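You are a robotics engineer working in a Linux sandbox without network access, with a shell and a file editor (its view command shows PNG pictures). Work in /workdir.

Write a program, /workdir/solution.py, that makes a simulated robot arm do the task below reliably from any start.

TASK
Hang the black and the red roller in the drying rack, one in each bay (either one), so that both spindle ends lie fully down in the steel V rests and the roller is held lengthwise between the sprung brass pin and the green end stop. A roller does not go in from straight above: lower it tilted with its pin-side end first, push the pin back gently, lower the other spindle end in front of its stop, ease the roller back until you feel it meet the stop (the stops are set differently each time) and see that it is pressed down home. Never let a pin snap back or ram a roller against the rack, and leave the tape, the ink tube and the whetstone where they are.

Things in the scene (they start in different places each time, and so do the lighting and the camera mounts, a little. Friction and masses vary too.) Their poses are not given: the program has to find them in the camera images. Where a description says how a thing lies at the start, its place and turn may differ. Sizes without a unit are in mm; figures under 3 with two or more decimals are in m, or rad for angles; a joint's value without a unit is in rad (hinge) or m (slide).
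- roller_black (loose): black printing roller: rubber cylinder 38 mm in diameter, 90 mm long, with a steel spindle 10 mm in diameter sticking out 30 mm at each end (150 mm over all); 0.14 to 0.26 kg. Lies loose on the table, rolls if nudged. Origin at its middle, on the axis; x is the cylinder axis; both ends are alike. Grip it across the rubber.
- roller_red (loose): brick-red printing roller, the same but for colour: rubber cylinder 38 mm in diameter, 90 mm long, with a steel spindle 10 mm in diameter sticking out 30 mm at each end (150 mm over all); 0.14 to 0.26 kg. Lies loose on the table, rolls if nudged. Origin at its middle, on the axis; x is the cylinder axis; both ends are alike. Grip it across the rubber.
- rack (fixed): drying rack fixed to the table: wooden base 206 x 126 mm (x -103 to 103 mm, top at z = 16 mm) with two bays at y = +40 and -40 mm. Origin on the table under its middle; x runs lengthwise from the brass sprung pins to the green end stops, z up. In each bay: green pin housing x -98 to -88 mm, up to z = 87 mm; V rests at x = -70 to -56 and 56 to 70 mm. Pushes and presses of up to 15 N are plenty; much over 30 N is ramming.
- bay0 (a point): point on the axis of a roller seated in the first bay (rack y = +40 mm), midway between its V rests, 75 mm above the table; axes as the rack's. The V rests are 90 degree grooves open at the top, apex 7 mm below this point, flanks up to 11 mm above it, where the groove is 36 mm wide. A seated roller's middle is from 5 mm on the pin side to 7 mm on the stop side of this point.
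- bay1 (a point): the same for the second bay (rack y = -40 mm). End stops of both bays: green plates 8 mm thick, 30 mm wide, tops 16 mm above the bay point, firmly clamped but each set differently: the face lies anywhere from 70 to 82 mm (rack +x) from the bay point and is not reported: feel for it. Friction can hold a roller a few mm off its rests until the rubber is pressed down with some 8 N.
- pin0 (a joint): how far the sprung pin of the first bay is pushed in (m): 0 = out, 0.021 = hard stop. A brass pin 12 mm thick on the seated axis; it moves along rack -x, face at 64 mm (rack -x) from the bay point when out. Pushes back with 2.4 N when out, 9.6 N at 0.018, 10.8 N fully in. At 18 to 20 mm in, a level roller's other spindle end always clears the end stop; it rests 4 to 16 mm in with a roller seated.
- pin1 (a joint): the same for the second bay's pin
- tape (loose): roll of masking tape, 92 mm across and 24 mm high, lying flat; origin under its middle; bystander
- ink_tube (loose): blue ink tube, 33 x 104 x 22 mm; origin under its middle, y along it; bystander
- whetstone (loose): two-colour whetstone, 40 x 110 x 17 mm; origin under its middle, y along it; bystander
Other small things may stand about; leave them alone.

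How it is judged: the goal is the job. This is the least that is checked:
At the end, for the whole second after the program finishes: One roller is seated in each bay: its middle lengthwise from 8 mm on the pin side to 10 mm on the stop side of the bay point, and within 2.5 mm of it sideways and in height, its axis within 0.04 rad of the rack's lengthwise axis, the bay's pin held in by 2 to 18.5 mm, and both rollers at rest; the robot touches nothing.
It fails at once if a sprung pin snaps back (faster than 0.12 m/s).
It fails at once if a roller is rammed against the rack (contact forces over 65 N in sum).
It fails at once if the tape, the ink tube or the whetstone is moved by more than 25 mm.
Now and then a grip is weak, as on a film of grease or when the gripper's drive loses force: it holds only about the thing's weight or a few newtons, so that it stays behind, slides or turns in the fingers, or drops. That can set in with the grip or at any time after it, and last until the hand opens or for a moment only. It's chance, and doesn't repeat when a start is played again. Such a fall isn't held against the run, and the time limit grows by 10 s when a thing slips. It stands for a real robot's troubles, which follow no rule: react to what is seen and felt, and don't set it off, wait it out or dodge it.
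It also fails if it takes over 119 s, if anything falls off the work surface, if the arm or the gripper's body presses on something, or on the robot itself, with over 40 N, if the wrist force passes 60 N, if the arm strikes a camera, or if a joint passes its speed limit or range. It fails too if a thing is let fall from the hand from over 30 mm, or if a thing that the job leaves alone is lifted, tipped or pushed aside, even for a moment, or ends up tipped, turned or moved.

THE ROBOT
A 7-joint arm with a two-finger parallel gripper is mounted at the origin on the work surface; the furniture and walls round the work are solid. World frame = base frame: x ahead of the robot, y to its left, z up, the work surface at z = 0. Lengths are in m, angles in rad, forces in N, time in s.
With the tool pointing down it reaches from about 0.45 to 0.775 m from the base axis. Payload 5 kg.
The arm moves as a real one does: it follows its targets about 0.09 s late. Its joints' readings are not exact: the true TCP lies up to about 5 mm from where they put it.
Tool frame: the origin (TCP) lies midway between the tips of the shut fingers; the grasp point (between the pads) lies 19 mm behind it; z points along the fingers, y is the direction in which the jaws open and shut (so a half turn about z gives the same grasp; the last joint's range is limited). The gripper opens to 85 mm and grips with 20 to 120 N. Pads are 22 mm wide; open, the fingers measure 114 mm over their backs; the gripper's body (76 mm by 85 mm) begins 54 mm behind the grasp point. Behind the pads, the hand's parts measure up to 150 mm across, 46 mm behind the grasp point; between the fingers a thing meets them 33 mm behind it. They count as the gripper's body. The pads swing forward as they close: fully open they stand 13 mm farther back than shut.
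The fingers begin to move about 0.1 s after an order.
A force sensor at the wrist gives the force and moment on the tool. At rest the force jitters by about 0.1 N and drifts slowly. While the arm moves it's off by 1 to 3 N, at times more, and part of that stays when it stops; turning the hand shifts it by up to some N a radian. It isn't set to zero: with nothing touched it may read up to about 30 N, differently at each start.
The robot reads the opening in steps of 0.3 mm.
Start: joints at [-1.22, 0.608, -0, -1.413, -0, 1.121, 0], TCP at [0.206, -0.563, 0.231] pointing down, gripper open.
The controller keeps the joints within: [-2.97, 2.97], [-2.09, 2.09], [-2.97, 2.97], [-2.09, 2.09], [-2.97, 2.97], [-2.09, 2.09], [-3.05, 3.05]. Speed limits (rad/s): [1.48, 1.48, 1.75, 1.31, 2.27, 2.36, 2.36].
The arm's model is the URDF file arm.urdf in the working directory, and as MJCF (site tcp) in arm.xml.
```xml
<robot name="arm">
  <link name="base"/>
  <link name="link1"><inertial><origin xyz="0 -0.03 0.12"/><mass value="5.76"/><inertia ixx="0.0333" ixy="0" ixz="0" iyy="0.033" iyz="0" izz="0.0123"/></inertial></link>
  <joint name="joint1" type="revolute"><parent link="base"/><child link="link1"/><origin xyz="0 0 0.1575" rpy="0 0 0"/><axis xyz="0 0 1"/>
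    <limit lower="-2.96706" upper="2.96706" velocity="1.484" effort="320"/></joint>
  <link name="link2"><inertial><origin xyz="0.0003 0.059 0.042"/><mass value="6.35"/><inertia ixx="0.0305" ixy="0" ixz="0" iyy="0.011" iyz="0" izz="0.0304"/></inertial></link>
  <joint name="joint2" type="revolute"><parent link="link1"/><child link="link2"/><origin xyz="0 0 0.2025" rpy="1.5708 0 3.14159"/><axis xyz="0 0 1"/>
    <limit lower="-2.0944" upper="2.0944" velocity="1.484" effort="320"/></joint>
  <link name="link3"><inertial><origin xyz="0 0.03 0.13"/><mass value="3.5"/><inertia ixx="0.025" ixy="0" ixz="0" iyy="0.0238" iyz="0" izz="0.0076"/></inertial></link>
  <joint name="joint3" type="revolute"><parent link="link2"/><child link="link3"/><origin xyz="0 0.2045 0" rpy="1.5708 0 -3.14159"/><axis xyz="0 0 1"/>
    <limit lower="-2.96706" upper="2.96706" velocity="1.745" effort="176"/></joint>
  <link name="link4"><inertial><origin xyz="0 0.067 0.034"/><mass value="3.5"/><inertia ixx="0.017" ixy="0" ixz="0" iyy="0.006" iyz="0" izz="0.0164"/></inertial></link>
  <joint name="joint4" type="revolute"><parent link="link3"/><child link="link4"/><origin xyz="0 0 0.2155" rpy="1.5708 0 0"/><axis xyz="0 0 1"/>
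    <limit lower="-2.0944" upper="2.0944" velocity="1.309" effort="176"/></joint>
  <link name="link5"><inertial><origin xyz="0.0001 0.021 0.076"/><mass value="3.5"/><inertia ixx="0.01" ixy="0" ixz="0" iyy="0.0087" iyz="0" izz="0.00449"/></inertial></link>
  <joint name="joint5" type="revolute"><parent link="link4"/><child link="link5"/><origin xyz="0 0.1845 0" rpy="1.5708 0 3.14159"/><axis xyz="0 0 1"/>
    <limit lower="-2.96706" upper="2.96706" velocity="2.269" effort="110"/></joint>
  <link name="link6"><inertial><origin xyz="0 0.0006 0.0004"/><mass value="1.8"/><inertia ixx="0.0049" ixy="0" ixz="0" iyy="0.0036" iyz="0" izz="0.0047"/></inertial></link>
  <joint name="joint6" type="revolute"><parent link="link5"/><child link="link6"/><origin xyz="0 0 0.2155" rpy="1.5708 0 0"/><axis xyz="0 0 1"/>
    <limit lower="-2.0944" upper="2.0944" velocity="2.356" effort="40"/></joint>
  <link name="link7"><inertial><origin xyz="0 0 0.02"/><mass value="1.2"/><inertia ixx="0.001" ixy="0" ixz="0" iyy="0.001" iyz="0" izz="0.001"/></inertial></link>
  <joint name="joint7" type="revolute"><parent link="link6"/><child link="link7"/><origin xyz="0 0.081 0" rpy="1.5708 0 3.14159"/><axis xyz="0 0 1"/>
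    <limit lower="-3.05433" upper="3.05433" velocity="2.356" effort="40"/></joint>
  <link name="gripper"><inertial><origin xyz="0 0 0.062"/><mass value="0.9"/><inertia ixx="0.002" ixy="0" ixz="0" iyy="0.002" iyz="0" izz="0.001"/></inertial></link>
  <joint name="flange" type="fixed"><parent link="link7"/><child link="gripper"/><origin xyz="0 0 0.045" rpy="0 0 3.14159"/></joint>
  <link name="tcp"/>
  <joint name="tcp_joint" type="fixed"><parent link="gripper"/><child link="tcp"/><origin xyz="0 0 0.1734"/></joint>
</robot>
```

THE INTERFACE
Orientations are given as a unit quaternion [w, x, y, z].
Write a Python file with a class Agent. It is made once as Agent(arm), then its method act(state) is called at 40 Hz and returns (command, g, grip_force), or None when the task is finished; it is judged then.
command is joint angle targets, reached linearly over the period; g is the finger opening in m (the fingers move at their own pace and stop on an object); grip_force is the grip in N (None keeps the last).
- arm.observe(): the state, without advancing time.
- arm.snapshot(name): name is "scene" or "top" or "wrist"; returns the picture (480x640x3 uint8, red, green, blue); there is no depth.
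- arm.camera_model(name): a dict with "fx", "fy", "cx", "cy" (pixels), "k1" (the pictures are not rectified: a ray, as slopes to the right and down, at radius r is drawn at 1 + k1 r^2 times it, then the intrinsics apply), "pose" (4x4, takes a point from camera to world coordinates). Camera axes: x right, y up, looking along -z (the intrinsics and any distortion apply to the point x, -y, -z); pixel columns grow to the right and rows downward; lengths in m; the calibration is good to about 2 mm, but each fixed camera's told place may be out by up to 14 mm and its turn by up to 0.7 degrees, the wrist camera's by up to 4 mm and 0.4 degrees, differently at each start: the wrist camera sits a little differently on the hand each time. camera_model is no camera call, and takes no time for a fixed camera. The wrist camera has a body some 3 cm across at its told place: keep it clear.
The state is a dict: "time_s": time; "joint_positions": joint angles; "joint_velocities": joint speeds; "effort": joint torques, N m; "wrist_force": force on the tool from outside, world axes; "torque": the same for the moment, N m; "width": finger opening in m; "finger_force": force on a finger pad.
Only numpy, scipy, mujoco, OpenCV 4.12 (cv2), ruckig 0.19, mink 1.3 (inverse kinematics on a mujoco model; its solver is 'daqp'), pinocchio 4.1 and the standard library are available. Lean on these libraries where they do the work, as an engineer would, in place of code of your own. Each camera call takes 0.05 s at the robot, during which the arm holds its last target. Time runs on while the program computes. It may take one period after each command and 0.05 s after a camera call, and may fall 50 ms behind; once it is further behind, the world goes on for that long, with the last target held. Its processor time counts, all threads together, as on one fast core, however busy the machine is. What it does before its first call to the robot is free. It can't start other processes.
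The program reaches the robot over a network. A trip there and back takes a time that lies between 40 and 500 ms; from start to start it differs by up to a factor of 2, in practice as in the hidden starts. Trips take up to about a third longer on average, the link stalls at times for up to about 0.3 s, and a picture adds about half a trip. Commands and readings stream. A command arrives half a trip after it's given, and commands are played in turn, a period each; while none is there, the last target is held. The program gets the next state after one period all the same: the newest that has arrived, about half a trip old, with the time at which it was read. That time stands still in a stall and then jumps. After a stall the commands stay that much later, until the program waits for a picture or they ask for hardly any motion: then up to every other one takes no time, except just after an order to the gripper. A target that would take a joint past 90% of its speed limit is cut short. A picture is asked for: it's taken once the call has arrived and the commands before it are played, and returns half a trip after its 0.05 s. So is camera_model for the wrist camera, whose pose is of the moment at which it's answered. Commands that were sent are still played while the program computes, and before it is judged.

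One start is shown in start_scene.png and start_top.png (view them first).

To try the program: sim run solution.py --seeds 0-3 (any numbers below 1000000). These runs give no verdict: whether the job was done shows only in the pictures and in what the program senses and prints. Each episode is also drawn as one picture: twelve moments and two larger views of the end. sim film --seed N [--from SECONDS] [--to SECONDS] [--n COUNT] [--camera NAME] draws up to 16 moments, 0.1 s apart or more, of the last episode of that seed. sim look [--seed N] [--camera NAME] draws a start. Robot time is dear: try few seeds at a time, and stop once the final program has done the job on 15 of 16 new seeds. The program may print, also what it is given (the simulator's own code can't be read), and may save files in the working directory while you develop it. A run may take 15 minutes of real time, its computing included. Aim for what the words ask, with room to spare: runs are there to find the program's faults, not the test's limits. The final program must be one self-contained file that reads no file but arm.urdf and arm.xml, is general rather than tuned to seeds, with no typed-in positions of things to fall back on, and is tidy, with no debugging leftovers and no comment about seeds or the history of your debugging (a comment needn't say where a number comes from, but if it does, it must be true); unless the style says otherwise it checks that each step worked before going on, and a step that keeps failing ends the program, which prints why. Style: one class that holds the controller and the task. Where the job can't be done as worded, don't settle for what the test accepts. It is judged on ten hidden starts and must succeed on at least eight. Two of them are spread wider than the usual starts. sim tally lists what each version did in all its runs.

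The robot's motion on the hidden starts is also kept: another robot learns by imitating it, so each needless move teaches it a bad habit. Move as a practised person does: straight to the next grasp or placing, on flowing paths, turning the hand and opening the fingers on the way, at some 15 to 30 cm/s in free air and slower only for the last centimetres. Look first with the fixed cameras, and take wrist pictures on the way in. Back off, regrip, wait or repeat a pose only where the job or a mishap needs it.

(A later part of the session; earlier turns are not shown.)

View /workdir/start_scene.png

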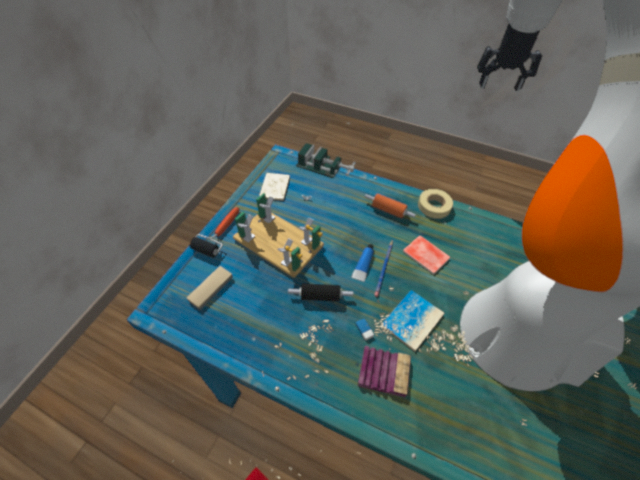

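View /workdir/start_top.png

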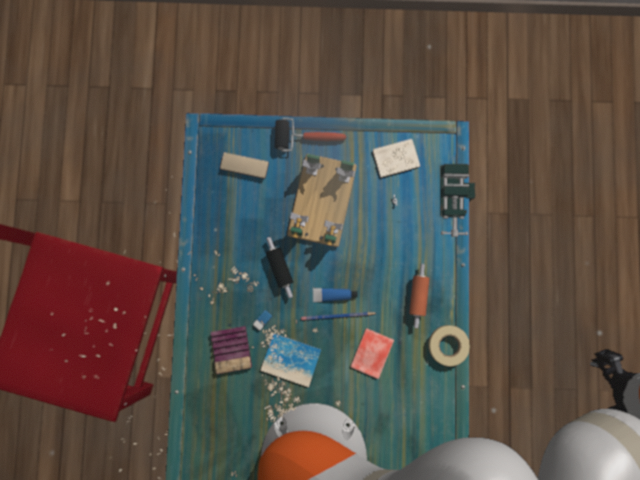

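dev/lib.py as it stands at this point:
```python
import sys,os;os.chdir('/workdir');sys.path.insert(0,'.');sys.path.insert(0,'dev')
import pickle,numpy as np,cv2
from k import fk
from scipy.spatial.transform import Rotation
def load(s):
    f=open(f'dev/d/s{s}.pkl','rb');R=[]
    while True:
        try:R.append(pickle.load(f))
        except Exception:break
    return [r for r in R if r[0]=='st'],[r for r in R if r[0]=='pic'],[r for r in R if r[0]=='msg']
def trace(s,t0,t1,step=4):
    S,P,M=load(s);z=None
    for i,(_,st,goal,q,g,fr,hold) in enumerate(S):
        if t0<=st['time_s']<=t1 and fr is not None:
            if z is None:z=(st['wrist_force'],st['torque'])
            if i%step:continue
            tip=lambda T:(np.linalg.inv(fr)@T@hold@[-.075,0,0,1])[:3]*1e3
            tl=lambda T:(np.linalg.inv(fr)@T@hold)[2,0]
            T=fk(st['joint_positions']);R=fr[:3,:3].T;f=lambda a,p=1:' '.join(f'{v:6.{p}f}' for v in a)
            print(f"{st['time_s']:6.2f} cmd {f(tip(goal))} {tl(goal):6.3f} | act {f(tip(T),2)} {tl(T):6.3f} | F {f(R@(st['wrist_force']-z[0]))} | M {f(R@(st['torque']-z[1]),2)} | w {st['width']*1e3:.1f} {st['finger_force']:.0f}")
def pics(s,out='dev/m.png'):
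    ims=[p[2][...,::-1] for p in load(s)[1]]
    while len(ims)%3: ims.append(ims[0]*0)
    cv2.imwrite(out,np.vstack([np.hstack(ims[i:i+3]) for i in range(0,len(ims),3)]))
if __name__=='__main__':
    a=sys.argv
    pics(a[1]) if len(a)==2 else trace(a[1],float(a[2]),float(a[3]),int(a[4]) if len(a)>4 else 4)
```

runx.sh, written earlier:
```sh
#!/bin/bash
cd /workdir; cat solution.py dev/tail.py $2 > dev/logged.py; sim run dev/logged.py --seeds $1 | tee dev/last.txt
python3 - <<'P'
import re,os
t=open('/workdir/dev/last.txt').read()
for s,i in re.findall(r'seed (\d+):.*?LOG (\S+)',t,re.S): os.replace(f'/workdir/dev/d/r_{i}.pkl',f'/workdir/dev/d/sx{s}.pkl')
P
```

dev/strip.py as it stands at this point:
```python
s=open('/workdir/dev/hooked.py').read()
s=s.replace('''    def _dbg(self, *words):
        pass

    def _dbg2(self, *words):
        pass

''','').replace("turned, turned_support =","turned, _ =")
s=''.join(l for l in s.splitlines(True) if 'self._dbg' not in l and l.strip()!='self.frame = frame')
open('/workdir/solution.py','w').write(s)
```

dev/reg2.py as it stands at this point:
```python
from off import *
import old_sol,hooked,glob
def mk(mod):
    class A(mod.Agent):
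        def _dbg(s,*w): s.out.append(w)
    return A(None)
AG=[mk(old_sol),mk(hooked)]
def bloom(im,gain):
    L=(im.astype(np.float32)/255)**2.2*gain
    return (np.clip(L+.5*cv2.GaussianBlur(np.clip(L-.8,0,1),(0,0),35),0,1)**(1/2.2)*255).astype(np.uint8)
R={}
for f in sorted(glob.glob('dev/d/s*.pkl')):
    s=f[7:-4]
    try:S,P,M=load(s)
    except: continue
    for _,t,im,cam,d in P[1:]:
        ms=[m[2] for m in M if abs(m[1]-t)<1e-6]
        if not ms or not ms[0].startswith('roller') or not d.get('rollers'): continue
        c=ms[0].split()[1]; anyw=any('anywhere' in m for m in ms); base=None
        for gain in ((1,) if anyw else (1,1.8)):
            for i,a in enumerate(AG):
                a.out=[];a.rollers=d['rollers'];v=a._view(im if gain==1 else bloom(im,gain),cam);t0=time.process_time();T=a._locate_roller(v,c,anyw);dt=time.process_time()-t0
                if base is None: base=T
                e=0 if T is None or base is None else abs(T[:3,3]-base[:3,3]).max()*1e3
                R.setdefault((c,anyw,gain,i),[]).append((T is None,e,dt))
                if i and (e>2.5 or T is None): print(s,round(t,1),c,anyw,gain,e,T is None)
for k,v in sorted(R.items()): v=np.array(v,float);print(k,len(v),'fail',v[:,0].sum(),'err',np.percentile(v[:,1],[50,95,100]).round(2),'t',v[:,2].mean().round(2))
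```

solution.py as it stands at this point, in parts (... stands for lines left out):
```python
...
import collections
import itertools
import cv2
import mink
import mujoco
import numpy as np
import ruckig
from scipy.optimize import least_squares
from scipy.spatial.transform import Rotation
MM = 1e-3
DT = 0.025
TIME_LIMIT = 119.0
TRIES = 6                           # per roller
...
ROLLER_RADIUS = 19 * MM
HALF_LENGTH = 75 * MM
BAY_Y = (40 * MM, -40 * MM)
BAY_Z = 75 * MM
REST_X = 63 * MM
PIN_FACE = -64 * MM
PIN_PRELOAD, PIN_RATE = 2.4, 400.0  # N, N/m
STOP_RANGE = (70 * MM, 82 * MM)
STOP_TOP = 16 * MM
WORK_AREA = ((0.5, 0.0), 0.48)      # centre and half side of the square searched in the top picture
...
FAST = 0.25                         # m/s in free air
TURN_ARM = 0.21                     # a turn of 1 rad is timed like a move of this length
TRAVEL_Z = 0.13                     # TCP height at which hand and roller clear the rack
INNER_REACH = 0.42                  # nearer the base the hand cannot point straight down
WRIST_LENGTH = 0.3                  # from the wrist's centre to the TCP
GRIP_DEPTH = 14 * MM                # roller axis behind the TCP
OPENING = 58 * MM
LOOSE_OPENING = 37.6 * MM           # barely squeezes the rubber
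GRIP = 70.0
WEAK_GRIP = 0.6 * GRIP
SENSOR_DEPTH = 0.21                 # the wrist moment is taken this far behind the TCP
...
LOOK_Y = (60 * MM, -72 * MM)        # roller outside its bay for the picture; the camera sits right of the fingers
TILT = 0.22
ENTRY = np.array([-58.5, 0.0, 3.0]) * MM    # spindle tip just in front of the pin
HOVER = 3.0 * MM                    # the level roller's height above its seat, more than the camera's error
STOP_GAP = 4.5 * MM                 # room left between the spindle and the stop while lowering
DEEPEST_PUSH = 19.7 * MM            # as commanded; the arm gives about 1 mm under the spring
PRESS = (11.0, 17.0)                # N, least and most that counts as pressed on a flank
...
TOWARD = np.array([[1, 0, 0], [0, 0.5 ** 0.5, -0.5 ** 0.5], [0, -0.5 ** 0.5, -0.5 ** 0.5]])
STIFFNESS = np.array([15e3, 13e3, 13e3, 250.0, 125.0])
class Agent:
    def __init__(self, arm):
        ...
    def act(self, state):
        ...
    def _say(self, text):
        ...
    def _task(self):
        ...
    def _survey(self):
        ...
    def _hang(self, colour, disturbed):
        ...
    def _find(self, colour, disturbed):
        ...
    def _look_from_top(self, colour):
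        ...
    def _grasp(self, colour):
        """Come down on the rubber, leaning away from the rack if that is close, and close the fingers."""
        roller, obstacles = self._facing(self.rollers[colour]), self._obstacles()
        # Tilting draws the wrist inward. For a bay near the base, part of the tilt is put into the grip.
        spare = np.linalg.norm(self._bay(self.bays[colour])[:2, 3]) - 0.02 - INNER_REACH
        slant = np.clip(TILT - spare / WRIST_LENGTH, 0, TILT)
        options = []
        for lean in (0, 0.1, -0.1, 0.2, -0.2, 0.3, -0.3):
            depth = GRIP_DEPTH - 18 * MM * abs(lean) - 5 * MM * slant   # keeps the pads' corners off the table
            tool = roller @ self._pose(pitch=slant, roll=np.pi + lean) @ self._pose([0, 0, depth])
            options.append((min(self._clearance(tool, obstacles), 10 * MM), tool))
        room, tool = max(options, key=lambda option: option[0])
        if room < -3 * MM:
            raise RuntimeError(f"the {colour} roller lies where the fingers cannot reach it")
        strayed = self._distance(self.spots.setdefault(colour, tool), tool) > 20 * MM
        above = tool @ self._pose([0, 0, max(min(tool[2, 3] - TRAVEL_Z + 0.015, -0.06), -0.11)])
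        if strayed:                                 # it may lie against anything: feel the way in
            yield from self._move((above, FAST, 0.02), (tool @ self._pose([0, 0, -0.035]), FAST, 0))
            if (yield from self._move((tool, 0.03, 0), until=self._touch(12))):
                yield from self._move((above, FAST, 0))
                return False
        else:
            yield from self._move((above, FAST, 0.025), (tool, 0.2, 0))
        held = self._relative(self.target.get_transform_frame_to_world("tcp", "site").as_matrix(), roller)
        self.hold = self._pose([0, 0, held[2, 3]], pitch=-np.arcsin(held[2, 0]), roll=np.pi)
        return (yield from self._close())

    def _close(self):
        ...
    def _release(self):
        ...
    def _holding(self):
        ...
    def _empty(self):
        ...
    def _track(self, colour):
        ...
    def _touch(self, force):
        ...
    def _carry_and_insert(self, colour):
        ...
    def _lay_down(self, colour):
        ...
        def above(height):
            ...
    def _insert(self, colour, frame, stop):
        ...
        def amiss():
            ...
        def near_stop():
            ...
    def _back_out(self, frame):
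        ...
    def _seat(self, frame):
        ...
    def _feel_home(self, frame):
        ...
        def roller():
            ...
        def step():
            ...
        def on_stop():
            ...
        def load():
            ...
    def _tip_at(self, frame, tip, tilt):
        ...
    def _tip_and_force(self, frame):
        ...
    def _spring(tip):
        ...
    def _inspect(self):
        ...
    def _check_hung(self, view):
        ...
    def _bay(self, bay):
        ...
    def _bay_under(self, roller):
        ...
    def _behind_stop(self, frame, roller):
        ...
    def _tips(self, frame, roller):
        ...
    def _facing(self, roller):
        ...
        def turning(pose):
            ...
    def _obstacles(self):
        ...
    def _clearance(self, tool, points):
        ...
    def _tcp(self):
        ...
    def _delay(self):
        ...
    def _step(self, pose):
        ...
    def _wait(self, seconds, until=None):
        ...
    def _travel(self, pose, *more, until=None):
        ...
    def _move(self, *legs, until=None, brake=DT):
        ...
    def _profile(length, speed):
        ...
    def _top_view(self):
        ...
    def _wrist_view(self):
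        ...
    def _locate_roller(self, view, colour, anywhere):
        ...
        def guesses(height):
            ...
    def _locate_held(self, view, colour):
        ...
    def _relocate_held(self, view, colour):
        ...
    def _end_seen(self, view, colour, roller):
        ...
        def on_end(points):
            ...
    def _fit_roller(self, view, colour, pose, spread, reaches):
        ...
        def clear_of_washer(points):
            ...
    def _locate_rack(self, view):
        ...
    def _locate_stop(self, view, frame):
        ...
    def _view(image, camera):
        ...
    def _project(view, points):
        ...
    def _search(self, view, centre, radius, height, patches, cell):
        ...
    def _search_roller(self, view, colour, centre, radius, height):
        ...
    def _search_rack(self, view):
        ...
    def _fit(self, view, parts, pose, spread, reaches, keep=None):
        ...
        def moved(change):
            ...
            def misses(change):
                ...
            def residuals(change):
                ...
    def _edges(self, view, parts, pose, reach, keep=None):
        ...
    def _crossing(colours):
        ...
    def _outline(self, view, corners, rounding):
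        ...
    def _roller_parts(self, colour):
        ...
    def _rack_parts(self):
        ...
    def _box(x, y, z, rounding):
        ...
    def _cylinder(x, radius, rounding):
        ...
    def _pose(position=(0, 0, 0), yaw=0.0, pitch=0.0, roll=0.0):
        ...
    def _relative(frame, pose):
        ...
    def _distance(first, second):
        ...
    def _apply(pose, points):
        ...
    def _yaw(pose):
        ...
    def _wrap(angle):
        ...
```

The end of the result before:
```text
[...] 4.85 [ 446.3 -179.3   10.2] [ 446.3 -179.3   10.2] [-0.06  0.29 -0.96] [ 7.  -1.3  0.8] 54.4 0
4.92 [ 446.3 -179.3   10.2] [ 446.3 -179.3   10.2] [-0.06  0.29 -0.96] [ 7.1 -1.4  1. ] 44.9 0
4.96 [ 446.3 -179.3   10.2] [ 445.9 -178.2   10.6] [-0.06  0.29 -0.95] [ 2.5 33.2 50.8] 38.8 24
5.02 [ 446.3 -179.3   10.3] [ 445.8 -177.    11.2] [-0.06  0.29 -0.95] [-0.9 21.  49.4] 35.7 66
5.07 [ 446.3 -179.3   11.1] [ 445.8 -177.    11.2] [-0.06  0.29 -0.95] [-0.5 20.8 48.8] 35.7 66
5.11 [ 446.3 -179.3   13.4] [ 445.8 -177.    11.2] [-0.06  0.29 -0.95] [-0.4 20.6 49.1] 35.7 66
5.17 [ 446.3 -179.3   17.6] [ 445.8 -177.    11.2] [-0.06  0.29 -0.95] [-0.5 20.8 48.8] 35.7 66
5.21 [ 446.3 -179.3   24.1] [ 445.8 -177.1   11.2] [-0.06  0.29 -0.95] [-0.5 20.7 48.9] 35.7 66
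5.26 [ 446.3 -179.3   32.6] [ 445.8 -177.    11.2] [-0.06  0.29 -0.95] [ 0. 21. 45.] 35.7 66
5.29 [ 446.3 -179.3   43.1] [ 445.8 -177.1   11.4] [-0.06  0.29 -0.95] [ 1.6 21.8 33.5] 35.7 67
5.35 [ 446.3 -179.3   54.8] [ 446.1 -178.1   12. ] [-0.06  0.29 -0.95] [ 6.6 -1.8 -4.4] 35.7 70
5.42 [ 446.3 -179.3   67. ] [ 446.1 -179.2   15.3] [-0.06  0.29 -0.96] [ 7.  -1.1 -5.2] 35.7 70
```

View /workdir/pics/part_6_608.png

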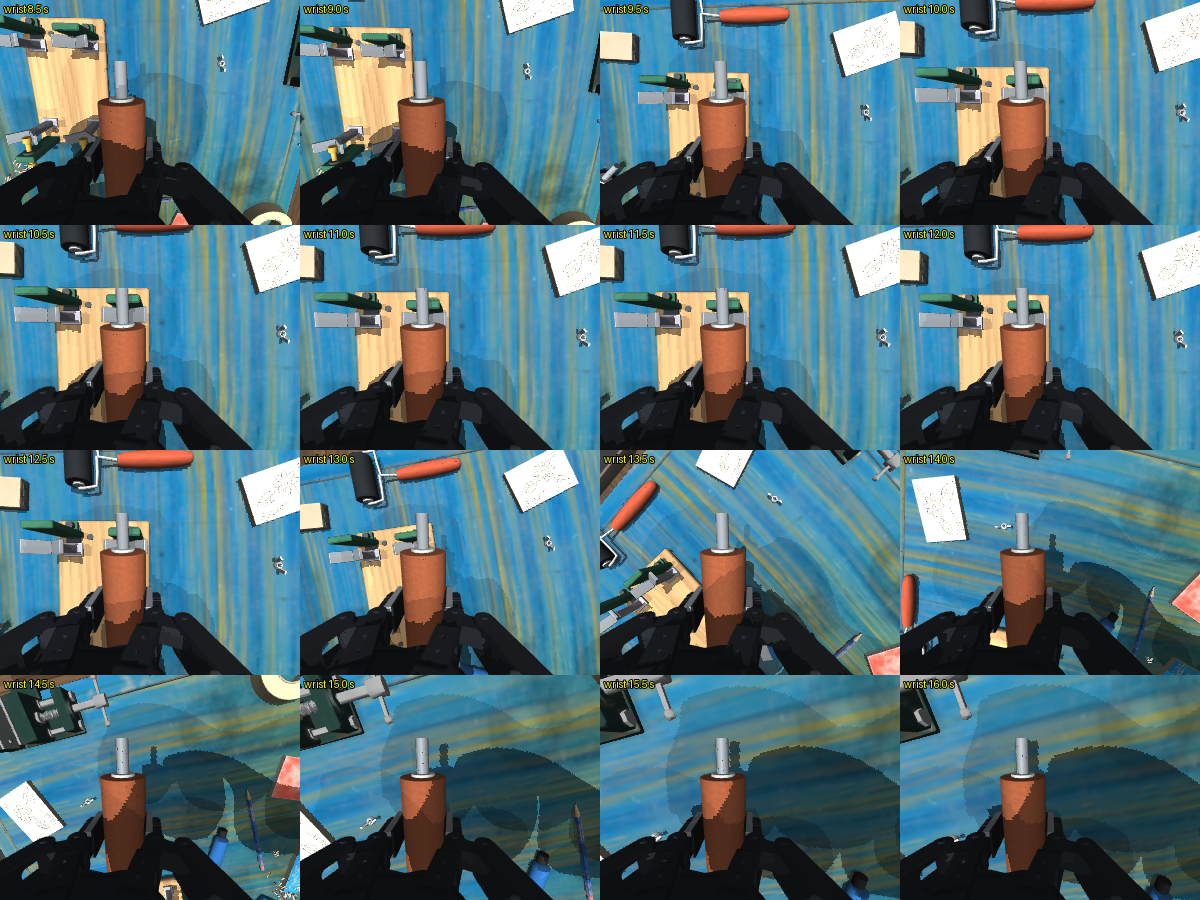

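```bash
cd /workdir && python3 - <<'P'
s=open('dev/hooked.py').read()
def rep(a,b):
    global s
    assert s.count(a)==1,(s.count(a),a)
    s=s.replace(a,b)
rep('''            tool = roller @ self._pose(pitch=slant, roll=np.pi + lean) @ self._pose([0, 0, depth])
            options.append((min(self._clearance(tool, obstacles), 10 * MM), tool))
        room, tool = max(options, key=lambda option: option[0])
''','''            aside = -15 * MM * lean                 # the lower pad meets it first; the upper one would wedge it
            tool = roller @ self._pose(pitch=slant, roll=np.pi + lean) @ self._pose([0, aside, depth])
            options.append((self._clearance(tool, obstacles), lean, tool))
        room, _, tool = max(options, key=lambda option: min(option[0], 10 * MM) - 20 * MM * abs(option[1]))
''')
open('dev/hooked.py','w').write(s)
P
cat > dev/x7.py <<'P'

_B2=Agent
class Agent(_B2):
    def _clearance(s,tool,pts):
        real=super()._clearance(tool,pts)
        return real if abs(tool[2,1])>.28 else real-.03
    def _carry_and_insert(s,c):
        yield from s._move((s._pose([0,0,.02])@s.goal,.1,0)); yield from s._wait(.5)
        s._locate_held((yield from s._wrist_view()),c)
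        raise RuntimeError('dev stop')
P
dev/runx.sh 611,15,25 dev/x7.py | cut -c1-150 | grep -v -e LOG -e printed -e drawn
python3 - <<'P'
import sys,re,glob;sys.path.insert(0,'/workdir/dev')
from lib import *
for f in sorted(glob.glob('dev/d/s*.pkl')):
    try: S,P,M=load(f[7:-4])
    except: continue
    for m in M:
        if m[2].startswith('grasp') and float(m[2].split()[2])>-.998:
            F=np.array([r[1]['wrist_force'] for r in S if m[1]+.8<r[1]['time_s']<m[1]+3]);print(f[7:-4],m[2],np.sort(np.linalg.norm(F-F[0],axis=1))[-4].round())
P
```

```text
seed 611: ran (7.82 s, 0.27 s of it while the program computed)
  peaks (forces smoothed over 0.04 s; joint_speed as a share of its limit): {'wrist_N': 14.49, 'joint_speed': 0.44}
      3.1 s: roller red [ 0.4468 -0.1818  0.0178] 110 [ 0.456 -0.184  0.019]
      3.1 s: grasp 0.0178 -0.9553 [-0.021, -0.021, -0.024, -0.021, -0.031, 0.018, -0.006]
      6.4 s: held [-0.0914 -1.9518 -3.021 ] [0.0016 0.0013] 97 free [-0.0935 -1.9323 -3.0754] [0.0007 0.0061] 98
      6.4 s: giving up: dev stop
seed 15: ran (7.54 s, 0.25 s of it while the program computed)
  peaks (forces smoothed over 0.04 s; joint_speed as a share of its limit): {'wrist_N': 14.56, 'joint_speed': 0.34}
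      3.1 s: roller red [ 0.4463 -0.2574  0.0214] 94 [ 0.448 -0.252  0.019]
      3.1 s: grasp 0.118 -1.0 [0.118, 0.118, 0.118, 0.118, 0.117, 0.147, 0.141]
      6.1 s: held [ 1.5724  3.8071 -0.8896] [-0.0033 -0.0012] 103 free [ 1.5768  3.7874 -0.8335] [-0.0024 -0.0051] 103
      6.1 s: giving up: dev stop
seed 25: ran (7.41 s, 0.23 s of it while the program computed)
  peaks (forces smoothed over 0.04 s; joint_speed as a share of its limit): {'wrist_N': 15.07, 'joint_speed': 0.39}
      3.1 s: roller black [ 0.4442 -0.1909  0.0189] 111 [ 0.44  -0.192  0.019]
      3.1 s: grasp 0.036 -1.0 [0.036, 0.04, 0.03, 0.059, 0.024, 0.104, 0.05]
      6.0 s: held [ 0.0709  2.7472 -2.1842] [ 0.0002 -0.002 ] 99 free [ 0.0736  2.7037 -2.0761] [ 0.0016 -0.0069] 101
      6.0 s: giving up: dev stop
3 run
11 grasp 0.01 -0.9964 [0.01, 0.01, 0.01, 0.01, 0.004, 0.01, -0.005] 13.0
15 grasp 0.01 -0.9553 [-0.001, -0.002, -0.001, -0.01, 0.004, -0.018, 0.01] 12.0
21 grasp 0.01 -0.995 [0.009, 0.003, 0.01, -0.001, 0.01, -0.01, 0.01] 13.0
22 grasp 0.01 -0.9801 [0.001, -0.006, 0.007, -0.01, 0.01, -0.018, 0.01] 14.0
611 grasp 0.01 -0.9553 [0.009, 0.009, 0.004, 0.009, -0.004, 0.01, -0.01] 54.0
x31 grasp 0.01 -0.9894 [0.01, 0.01, 0.01, 0.01, 0.01, 0.01, 0.01] 3.0
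x611 grasp 0.0178 -0.9553 [-0.021, -0.021, -0.024, -0.021, -0.031, 0.018, -0.006] 15.0
```

```bash
cd /workdir && python3 dev/strip.py; awk 'length>120{print FNR": "length}' solution.py; grep -n -i "seed\|dbg\|debug" solution.py; md5sum solution.py; sim run solution.py --seeds 700-705 | tee dev/g1.txt | sed 's/(forces smoothed.*limit)//' | grep -v -e printed -e drawn
```

```text
dd7c9e71ba81742ba24ca84a72f0ebff  solution.py
seed 700: ran (46.88 s, 1.54 s of it while the program computed)
  peaks : {'wrist_N': 20.16, 'joint_speed': 0.7}
     14.3 s: the red roller is pressed home in bay 1
     20.8 s: the black roller did not stay put in the fingers
     29.5 s: the black roller did not stay put in the fingers
     43.8 s: the black roller is pressed home in bay 0
     45.4 s: both rollers are seated
seed 701: ran (36.82 s, 0.65 s of it while the program computed)
  peaks : {'wrist_N': 21.79, 'joint_speed': 0.6}
     17.9 s: the red roller is pressed home in bay 1
     33.6 s: the black roller is pressed home in bay 0
     35.3 s: both rollers are seated
seed 702: ran (38.08 s, 1.12 s of it while the program computed)
  peaks : {'wrist_N': 18.6, 'joint_speed': 0.34}
      6.0 s: the black roller did not stay put in the fingers
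     19.6 s: the black roller is pressed home in bay 1
     35.0 s: the red roller is pressed home in bay 0
     36.6 s: both rollers are seated
seed 703: ran (32.27 s, 0.62 s of it while the program computed)
  peaks : {'wrist_N': 19.33, 'joint_speed': 0.6}
     14.9 s: the red roller is pressed home in bay 1
     29.1 s: the black roller is pressed home in bay 0
     30.8 s: both rollers are seated
seed 704: ran (37.88 s, 0.58 s of it while the program computed)
  peaks : {'wrist_N': 20.28, 'joint_speed': 0.5}
     17.0 s: the red roller is pressed home in bay 1
     34.6 s: the black roller is pressed home in bay 0
     36.4 s: both rollers are seated
seed 705: ran (35.54 s, 0.57 s of it while the program computed)
  peaks : {'wrist_N': 19.95, 'joint_speed': 0.64}
     15.8 s: the black roller is pressed home in bay 1
     32.2 s: the red roller is pressed home in bay 0
     34.0 s: both rollers are seated
6 run
```

```bash
cd /workdir && sim run solution.py --seeds 706-710 | tee dev/g2.txt | sed 's/(forces smoothed.*limit)//' | grep -v -e printed -e drawn
```

```text
seed 706: ran (47.92 s, 1.09 s of it while the program computed)
  peaks : {'wrist_N': 18.07, 'joint_speed': 0.54}
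      8.6 s: the black roller did not stay put in the fingers
     29.3 s: the black roller is pressed home in bay 1
     44.7 s: the red roller is pressed home in bay 0
     46.4 s: both rollers are seated
seed 707: ran (34.67 s, 0.59 s of it while the program computed)
  peaks : {'wrist_N': 18.11, 'joint_speed': 0.55}
     16.8 s: the red roller is pressed home in bay 1
     31.6 s: the black roller is pressed home in bay 0
     33.2 s: both rollers are seated
seed 708: ran (38.63 s, 0.55 s of it while the program computed)
  peaks : {'wrist_N': 19.84, 'joint_speed': 0.68}
     19.2 s: the black roller is pressed home in bay 1
     35.4 s: the red roller is pressed home in bay 0
     37.1 s: both rollers are seated
seed 709: ran (34.87 s, 0.54 s of it while the program computed)
  peaks : {'wrist_N': 19.9, 'joint_speed': 0.55}
     16.2 s: the red roller is pressed home in bay 1
     31.6 s: the black roller is pressed home in bay 0
     33.3 s: both rollers are seated
seed 710: ran (56.05 s, 1.57 s of it while the program computed)
  peaks : {'wrist_N': 19.11, 'joint_speed': 0.46}
      7.6 s: the black roller did not stay put in the fingers
     17.8 s: the black roller did not stay put in the fingers
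     37.6 s: the black roller is pressed home in bay 1
     52.8 s: the red roller is pressed home in bay 0
     54.5 s: both rollers are seated
5 run
```

```bash
cd /workdir && sim run solution.py --seeds 711-715 | tee dev/g3.txt | sed 's/(forces smoothed.*limit)//' | grep -v -e printed -e drawn; python3 - <<'P'
import cv2,glob,numpy as np,os
ims=[]
for s in range(700,716):
    f=max(glob.glob(f'/workdir/pics/film_*_{s}.png'),key=os.path.getmtime);im=cv2.imread(f)[675:1125,100:480].copy()
    ims.append(cv2.putText(im,str(s),(280,430),0,1,(255,255,255),2))
cv2.imwrite('/workdir/dev/m.png',np.vstack([np.hstack(ims[i:i+4]) for i in range(0,16,4)]))
P
sim film --seed 710 --from 4 --to 19 --n 16 --camera wrist;sim film --seed 700 --from 18.5 --to 30.5 --n 16 --camera wrist; sim tally | tail -15
```

View /workdir/dev/m.png

```text
seed 711: ran (33.78 s, 0.62 s of it while the program computed)
  peaks : {'wrist_N': 20.13, 'joint_speed': 0.61}
     15.6 s: the black roller is pressed home in bay 1
     30.6 s: the red roller is pressed home in bay 0
     32.3 s: both rollers are seated
seed 712: ran (38.23 s, 0.58 s of it while the program computed)
  peaks : {'wrist_N': 20.94, 'joint_speed': 0.46}
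     17.4 s: the black roller is pressed home in bay 1
     35.0 s: the red roller is pressed home in bay 0
     36.7 s: both rollers are seated
seed 713: ran (36.91 s, 1.07 s of it while the program computed)
  peaks : {'wrist_N': 20.09, 'joint_speed': 0.44}
     15.8 s: the red roller is pressed home in bay 1
     20.5 s: the black roller did not stay put in the fingers
     33.9 s: the black roller is pressed home in bay 0
     35.4 s: both rollers are seated
seed 714: ran (37.68 s, 0.64 s of it while the program computed)
  peaks : {'wrist_N': 16.95, 'joint_speed': 0.45}
     18.0 s: the red roller is pressed home in bay 1
     34.5 s: the black roller is pressed home in bay 0
     36.2 s: both rollers are seated
seed 715: ran (45.23 s, 1.55 s of it while the program computed)
  peaks : {'wrist_N': 19.29, 'joint_speed': 0.65}
     16.6 s: the red roller is pressed home in bay 1
     21.9 s: the black roller did not stay put in the fingers
     26.7 s: the black roller did not stay put in the fingers
     42.1 s: the black roller is pressed home in bay 0
     43.7 s: both rollers are seated
5 run
picture: /workdir/pics/part_8_710.png
picture: /workdir/pics/part_9_700.png
versions 1-20: 65 runs
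version 21, dev/logged.py: 3 runs, on seeds 402-404; peak wrist force 17 N, highest fall 0 mm, largest shift of a thing to be left alone 0 mm
version 22, dev/logged.py: 4 runs, on seeds 403-406; peak wrist force 25 N, highest fall 0 mm, largest shift of a thing to be left alone 0 mm
version 23, dev/logged.py: 1 runs, on seeds 404; peak wrist force 21 N, highest fall 0 mm, largest shift of a thing to be left alone 0 mm
version 24, dev/logged.py: 1 runs, on seeds 404; peak wrist force 18 N, highest fall 0 mm, largest shift of a thing to be left alone 0 mm
version 25, dev/logged.py: 5 runs, on seeds 405-409; peak wrist force 19 N, highest fall 0 mm, largest shift of a thing to be left alone 0 mm
version 26, dev/logged.py: 2 runs, on seeds 410-411; peak wrist force 20 N, highest fall 0 mm, largest shift of a thing to be left alone 0 mm
version 27, solution.py: 6 runs, on seeds 500-505; peak wrist force 22 N, highest fall 0 mm, largest shift of a thing to be left alone 0 mm
version 28, dev/logged.py: 1 runs, on seeds 500; peak wrist force 2 N, highest fall 0 mm, largest shift of a thing to be left alone 0 mm
version 29, solution.py: 16 runs, on seeds 600-615; peak wrist force 53 N, highest fall 0 mm, largest shift of a thing to be left alone 0 mm
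version 30, dev/logged.py: 1 runs, on seeds 611; peak wrist force 53 N, highest fall 0 mm, largest shift of a thing to be left alone 0 mm
version 31, dev/logged.py: 3 runs, on seeds 15,25,611; peak wrist force 15 N, highest fall 0 mm, largest shift of a thing to be left alone 0 mm
version 32, solution.py as it stands: 16 runs, on seeds 700-715; peak wrist force 22 N, highest fall 0 mm, largest shift of a thing to be left alone 0 mm
```

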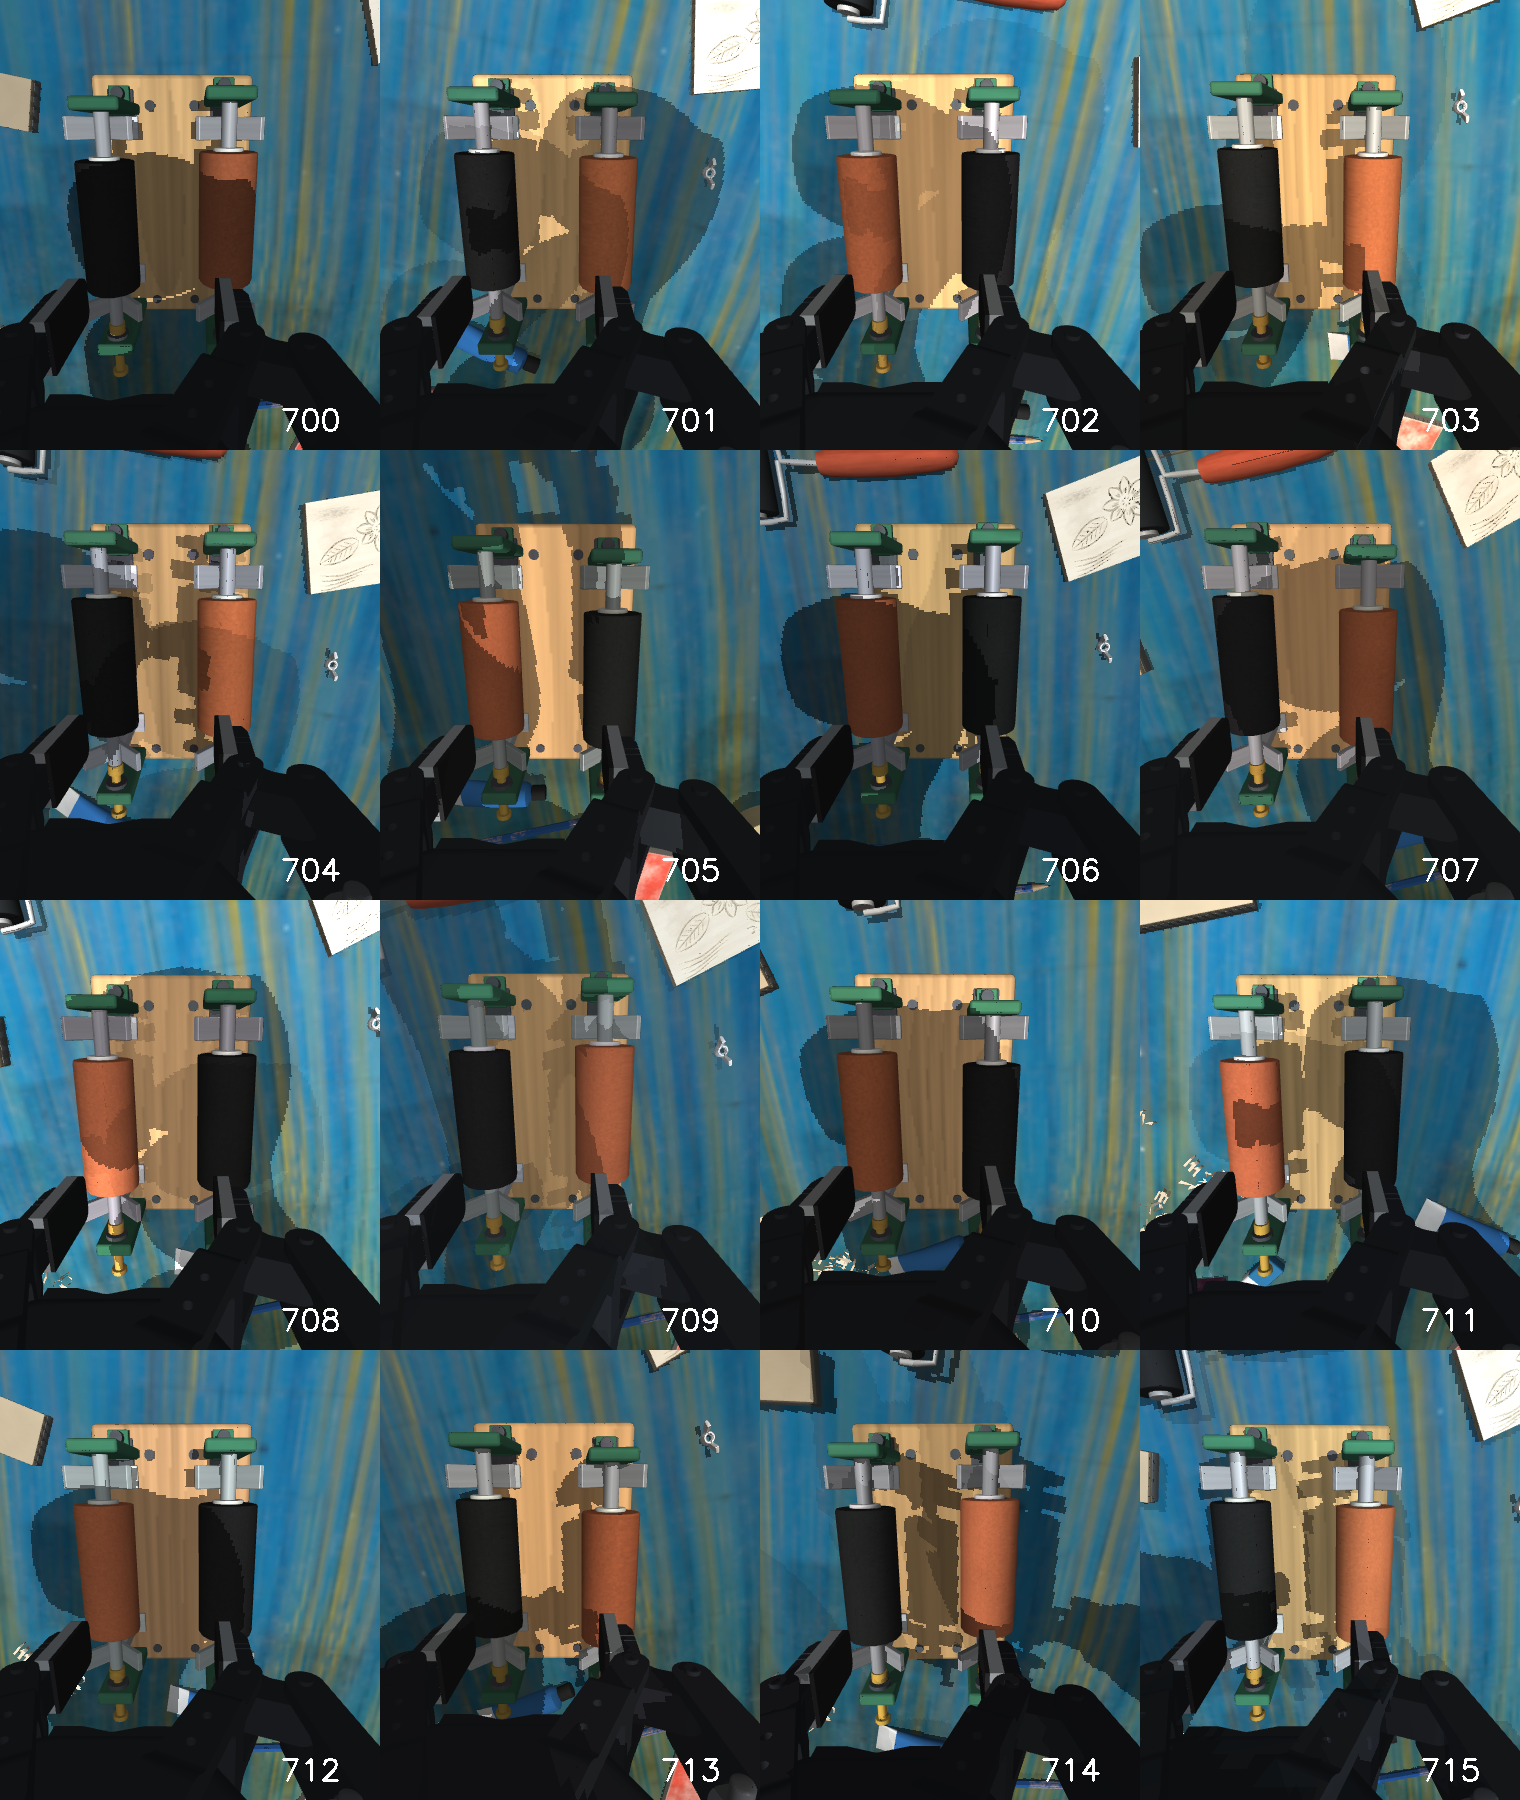

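View /workdir/pics/part_8_710.png

View /workdir/pics/part_9_700.png

```bash
cd /workdir && cat > dev/x8.py <<'P'

_B2=Agent
class Agent(_B2):
    def _locate_held(s,v,c):
        ok=super()._locate_held(v,c)
        if c=='black': raise RuntimeError(f'dev stop {ok}')
        return ok
P
dev/runx.sh 706,710 dev/x8.py | cut -c1-170 | grep -v -e LOG -e printed -e drawn -e peaks
```

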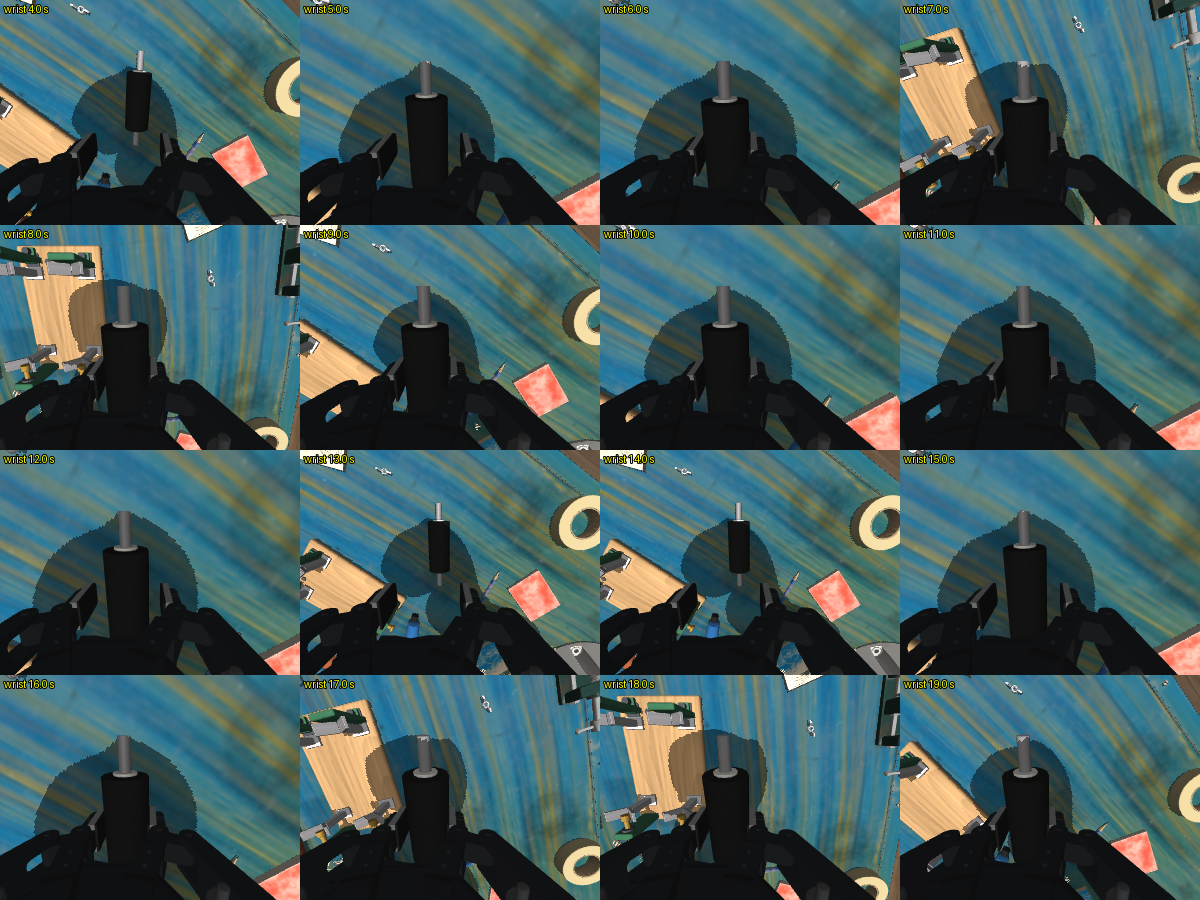

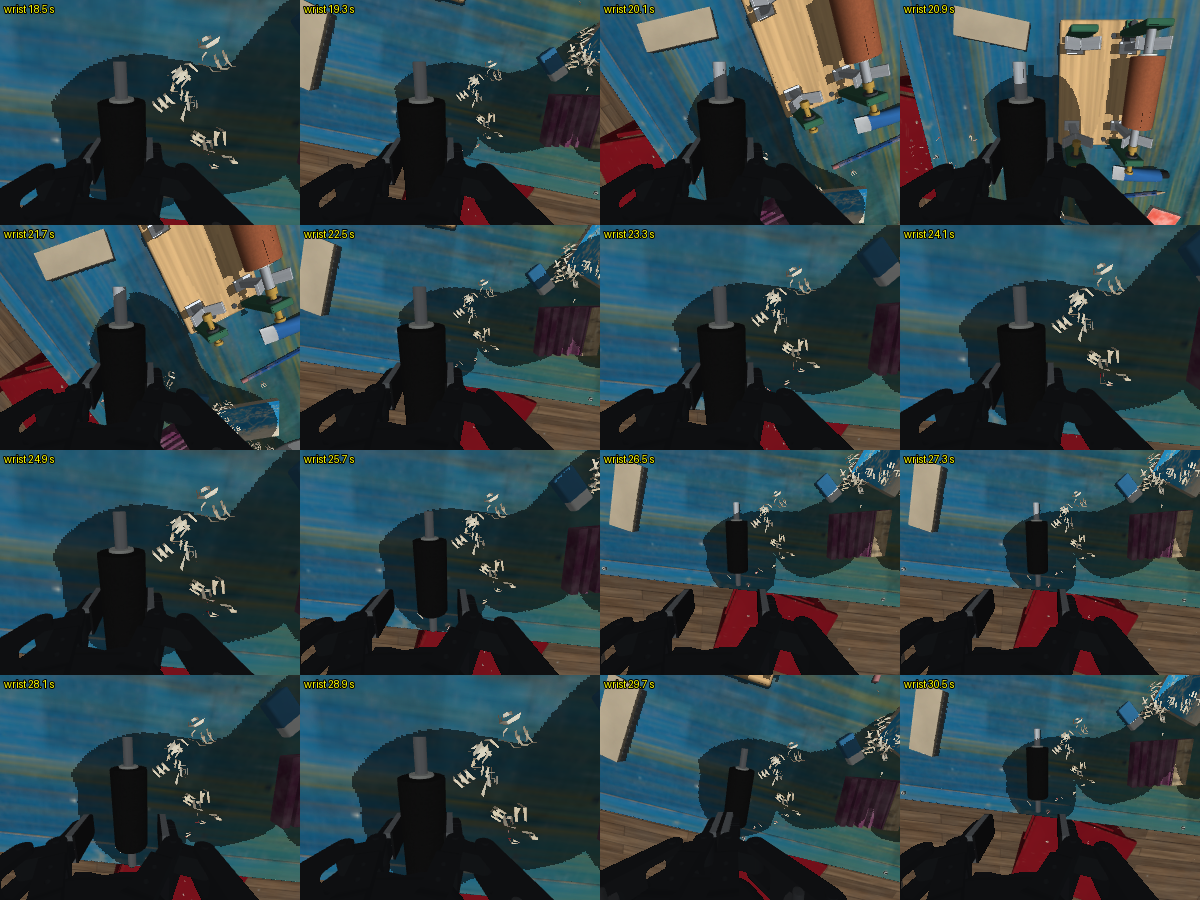

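```text
seed 706: ran (9.98 s, 0.17 s of it while the program computed)
      3.7 s: roller black [ 0.4309 -0.1304  0.0214] 100 [ 0.448 -0.132  0.019]
      3.7 s: grasp 0.0293 -1.0 [0.029, 0.029, 0.029, 0.029, 0.029, 0.029, 0.029]
      8.6 s: held [-0.8947 -1.411  -0.7171] [-0.001   0.0007] 83 free [-0.896  -1.3881 -0.7901] [-0.0018  0.0042] 83
      8.6 s: giving up: dev stop True
seed 710: ran (9.03 s, 0.17 s of it while the program computed)
      3.8 s: roller black [ 0.4626 -0.1256  0.0179] 103 [ 0.464 -0.124  0.019]
      3.8 s: grasp 0.0506 -1.0 [0.051, 0.055, 0.046, 0.059, 0.046, 0.061, 0.042]
      7.6 s: held [-0.4777 -1.374  -2.2519] [ 0.0005 -0.0002] 95 free [-0.4763 -1.3791 -2.2351] [ 0.0007 -0.0008] 95
      7.6 s: giving up: dev stop True
2 run
```

```bash
cd /workdir && md5sum solution.py && wc -l solution.py && grep -n "open(\|from_xml\|^import\|^from\|^class" solution.py; sim tally | head -8; sim tally | tail -1
```

```text
dd7c9e71ba81742ba24ca84a72f0ebff  solution.py
941 solution.py
10:import collections
11:import itertools
13:import cv2
14:import mink
15:import mujoco
16:import numpy as np
17:import ruckig
18:from scipy.optimize import least_squares
19:from scipy.spatial.transform import Rotation
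64:class Agent:
68:        model = mujoco.MjModel.from_xml_path("arm.xml")
versions 1-21: 68 runs
version 22, dev/logged.py: 4 runs, on seeds 403-406; peak wrist force 25 N, highest fall 0 mm, largest shift of a thing to be left alone 0 mm
version 23, dev/logged.py: 1 runs, on seeds 404; peak wrist force 21 N, highest fall 0 mm, largest shift of a thing to be left alone 0 mm
version 24, dev/logged.py: 1 runs, on seeds 404; peak wrist force 18 N, highest fall 0 mm, largest shift of a thing to be left alone 0 mm
version 25, dev/logged.py: 5 runs, on seeds 405-409; peak wrist force 19 N, highest fall 0 mm, largest shift of a thing to be left alone 0 mm
version 26, dev/logged.py: 2 runs, on seeds 410-411; peak wrist force 20 N, highest fall 0 mm, largest shift of a thing to be left alone 0 mm
version 27, solution.py: 6 runs, on seeds 500-505; peak wrist force 22 N, highest fall 0 mm, largest shift of a thing to be left alone 0 mm
version 28, dev/logged.py: 1 runs, on seeds 500; peak wrist force 2 N, highest fall 0 mm, largest shift of a thing to be left alone 0 mm
version 33, dev/logged.py: 2 runs, on seeds 706,710; peak wrist force 18 N, highest fall 0 mm, largest shift of a thing to be left alone 0 mm
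```

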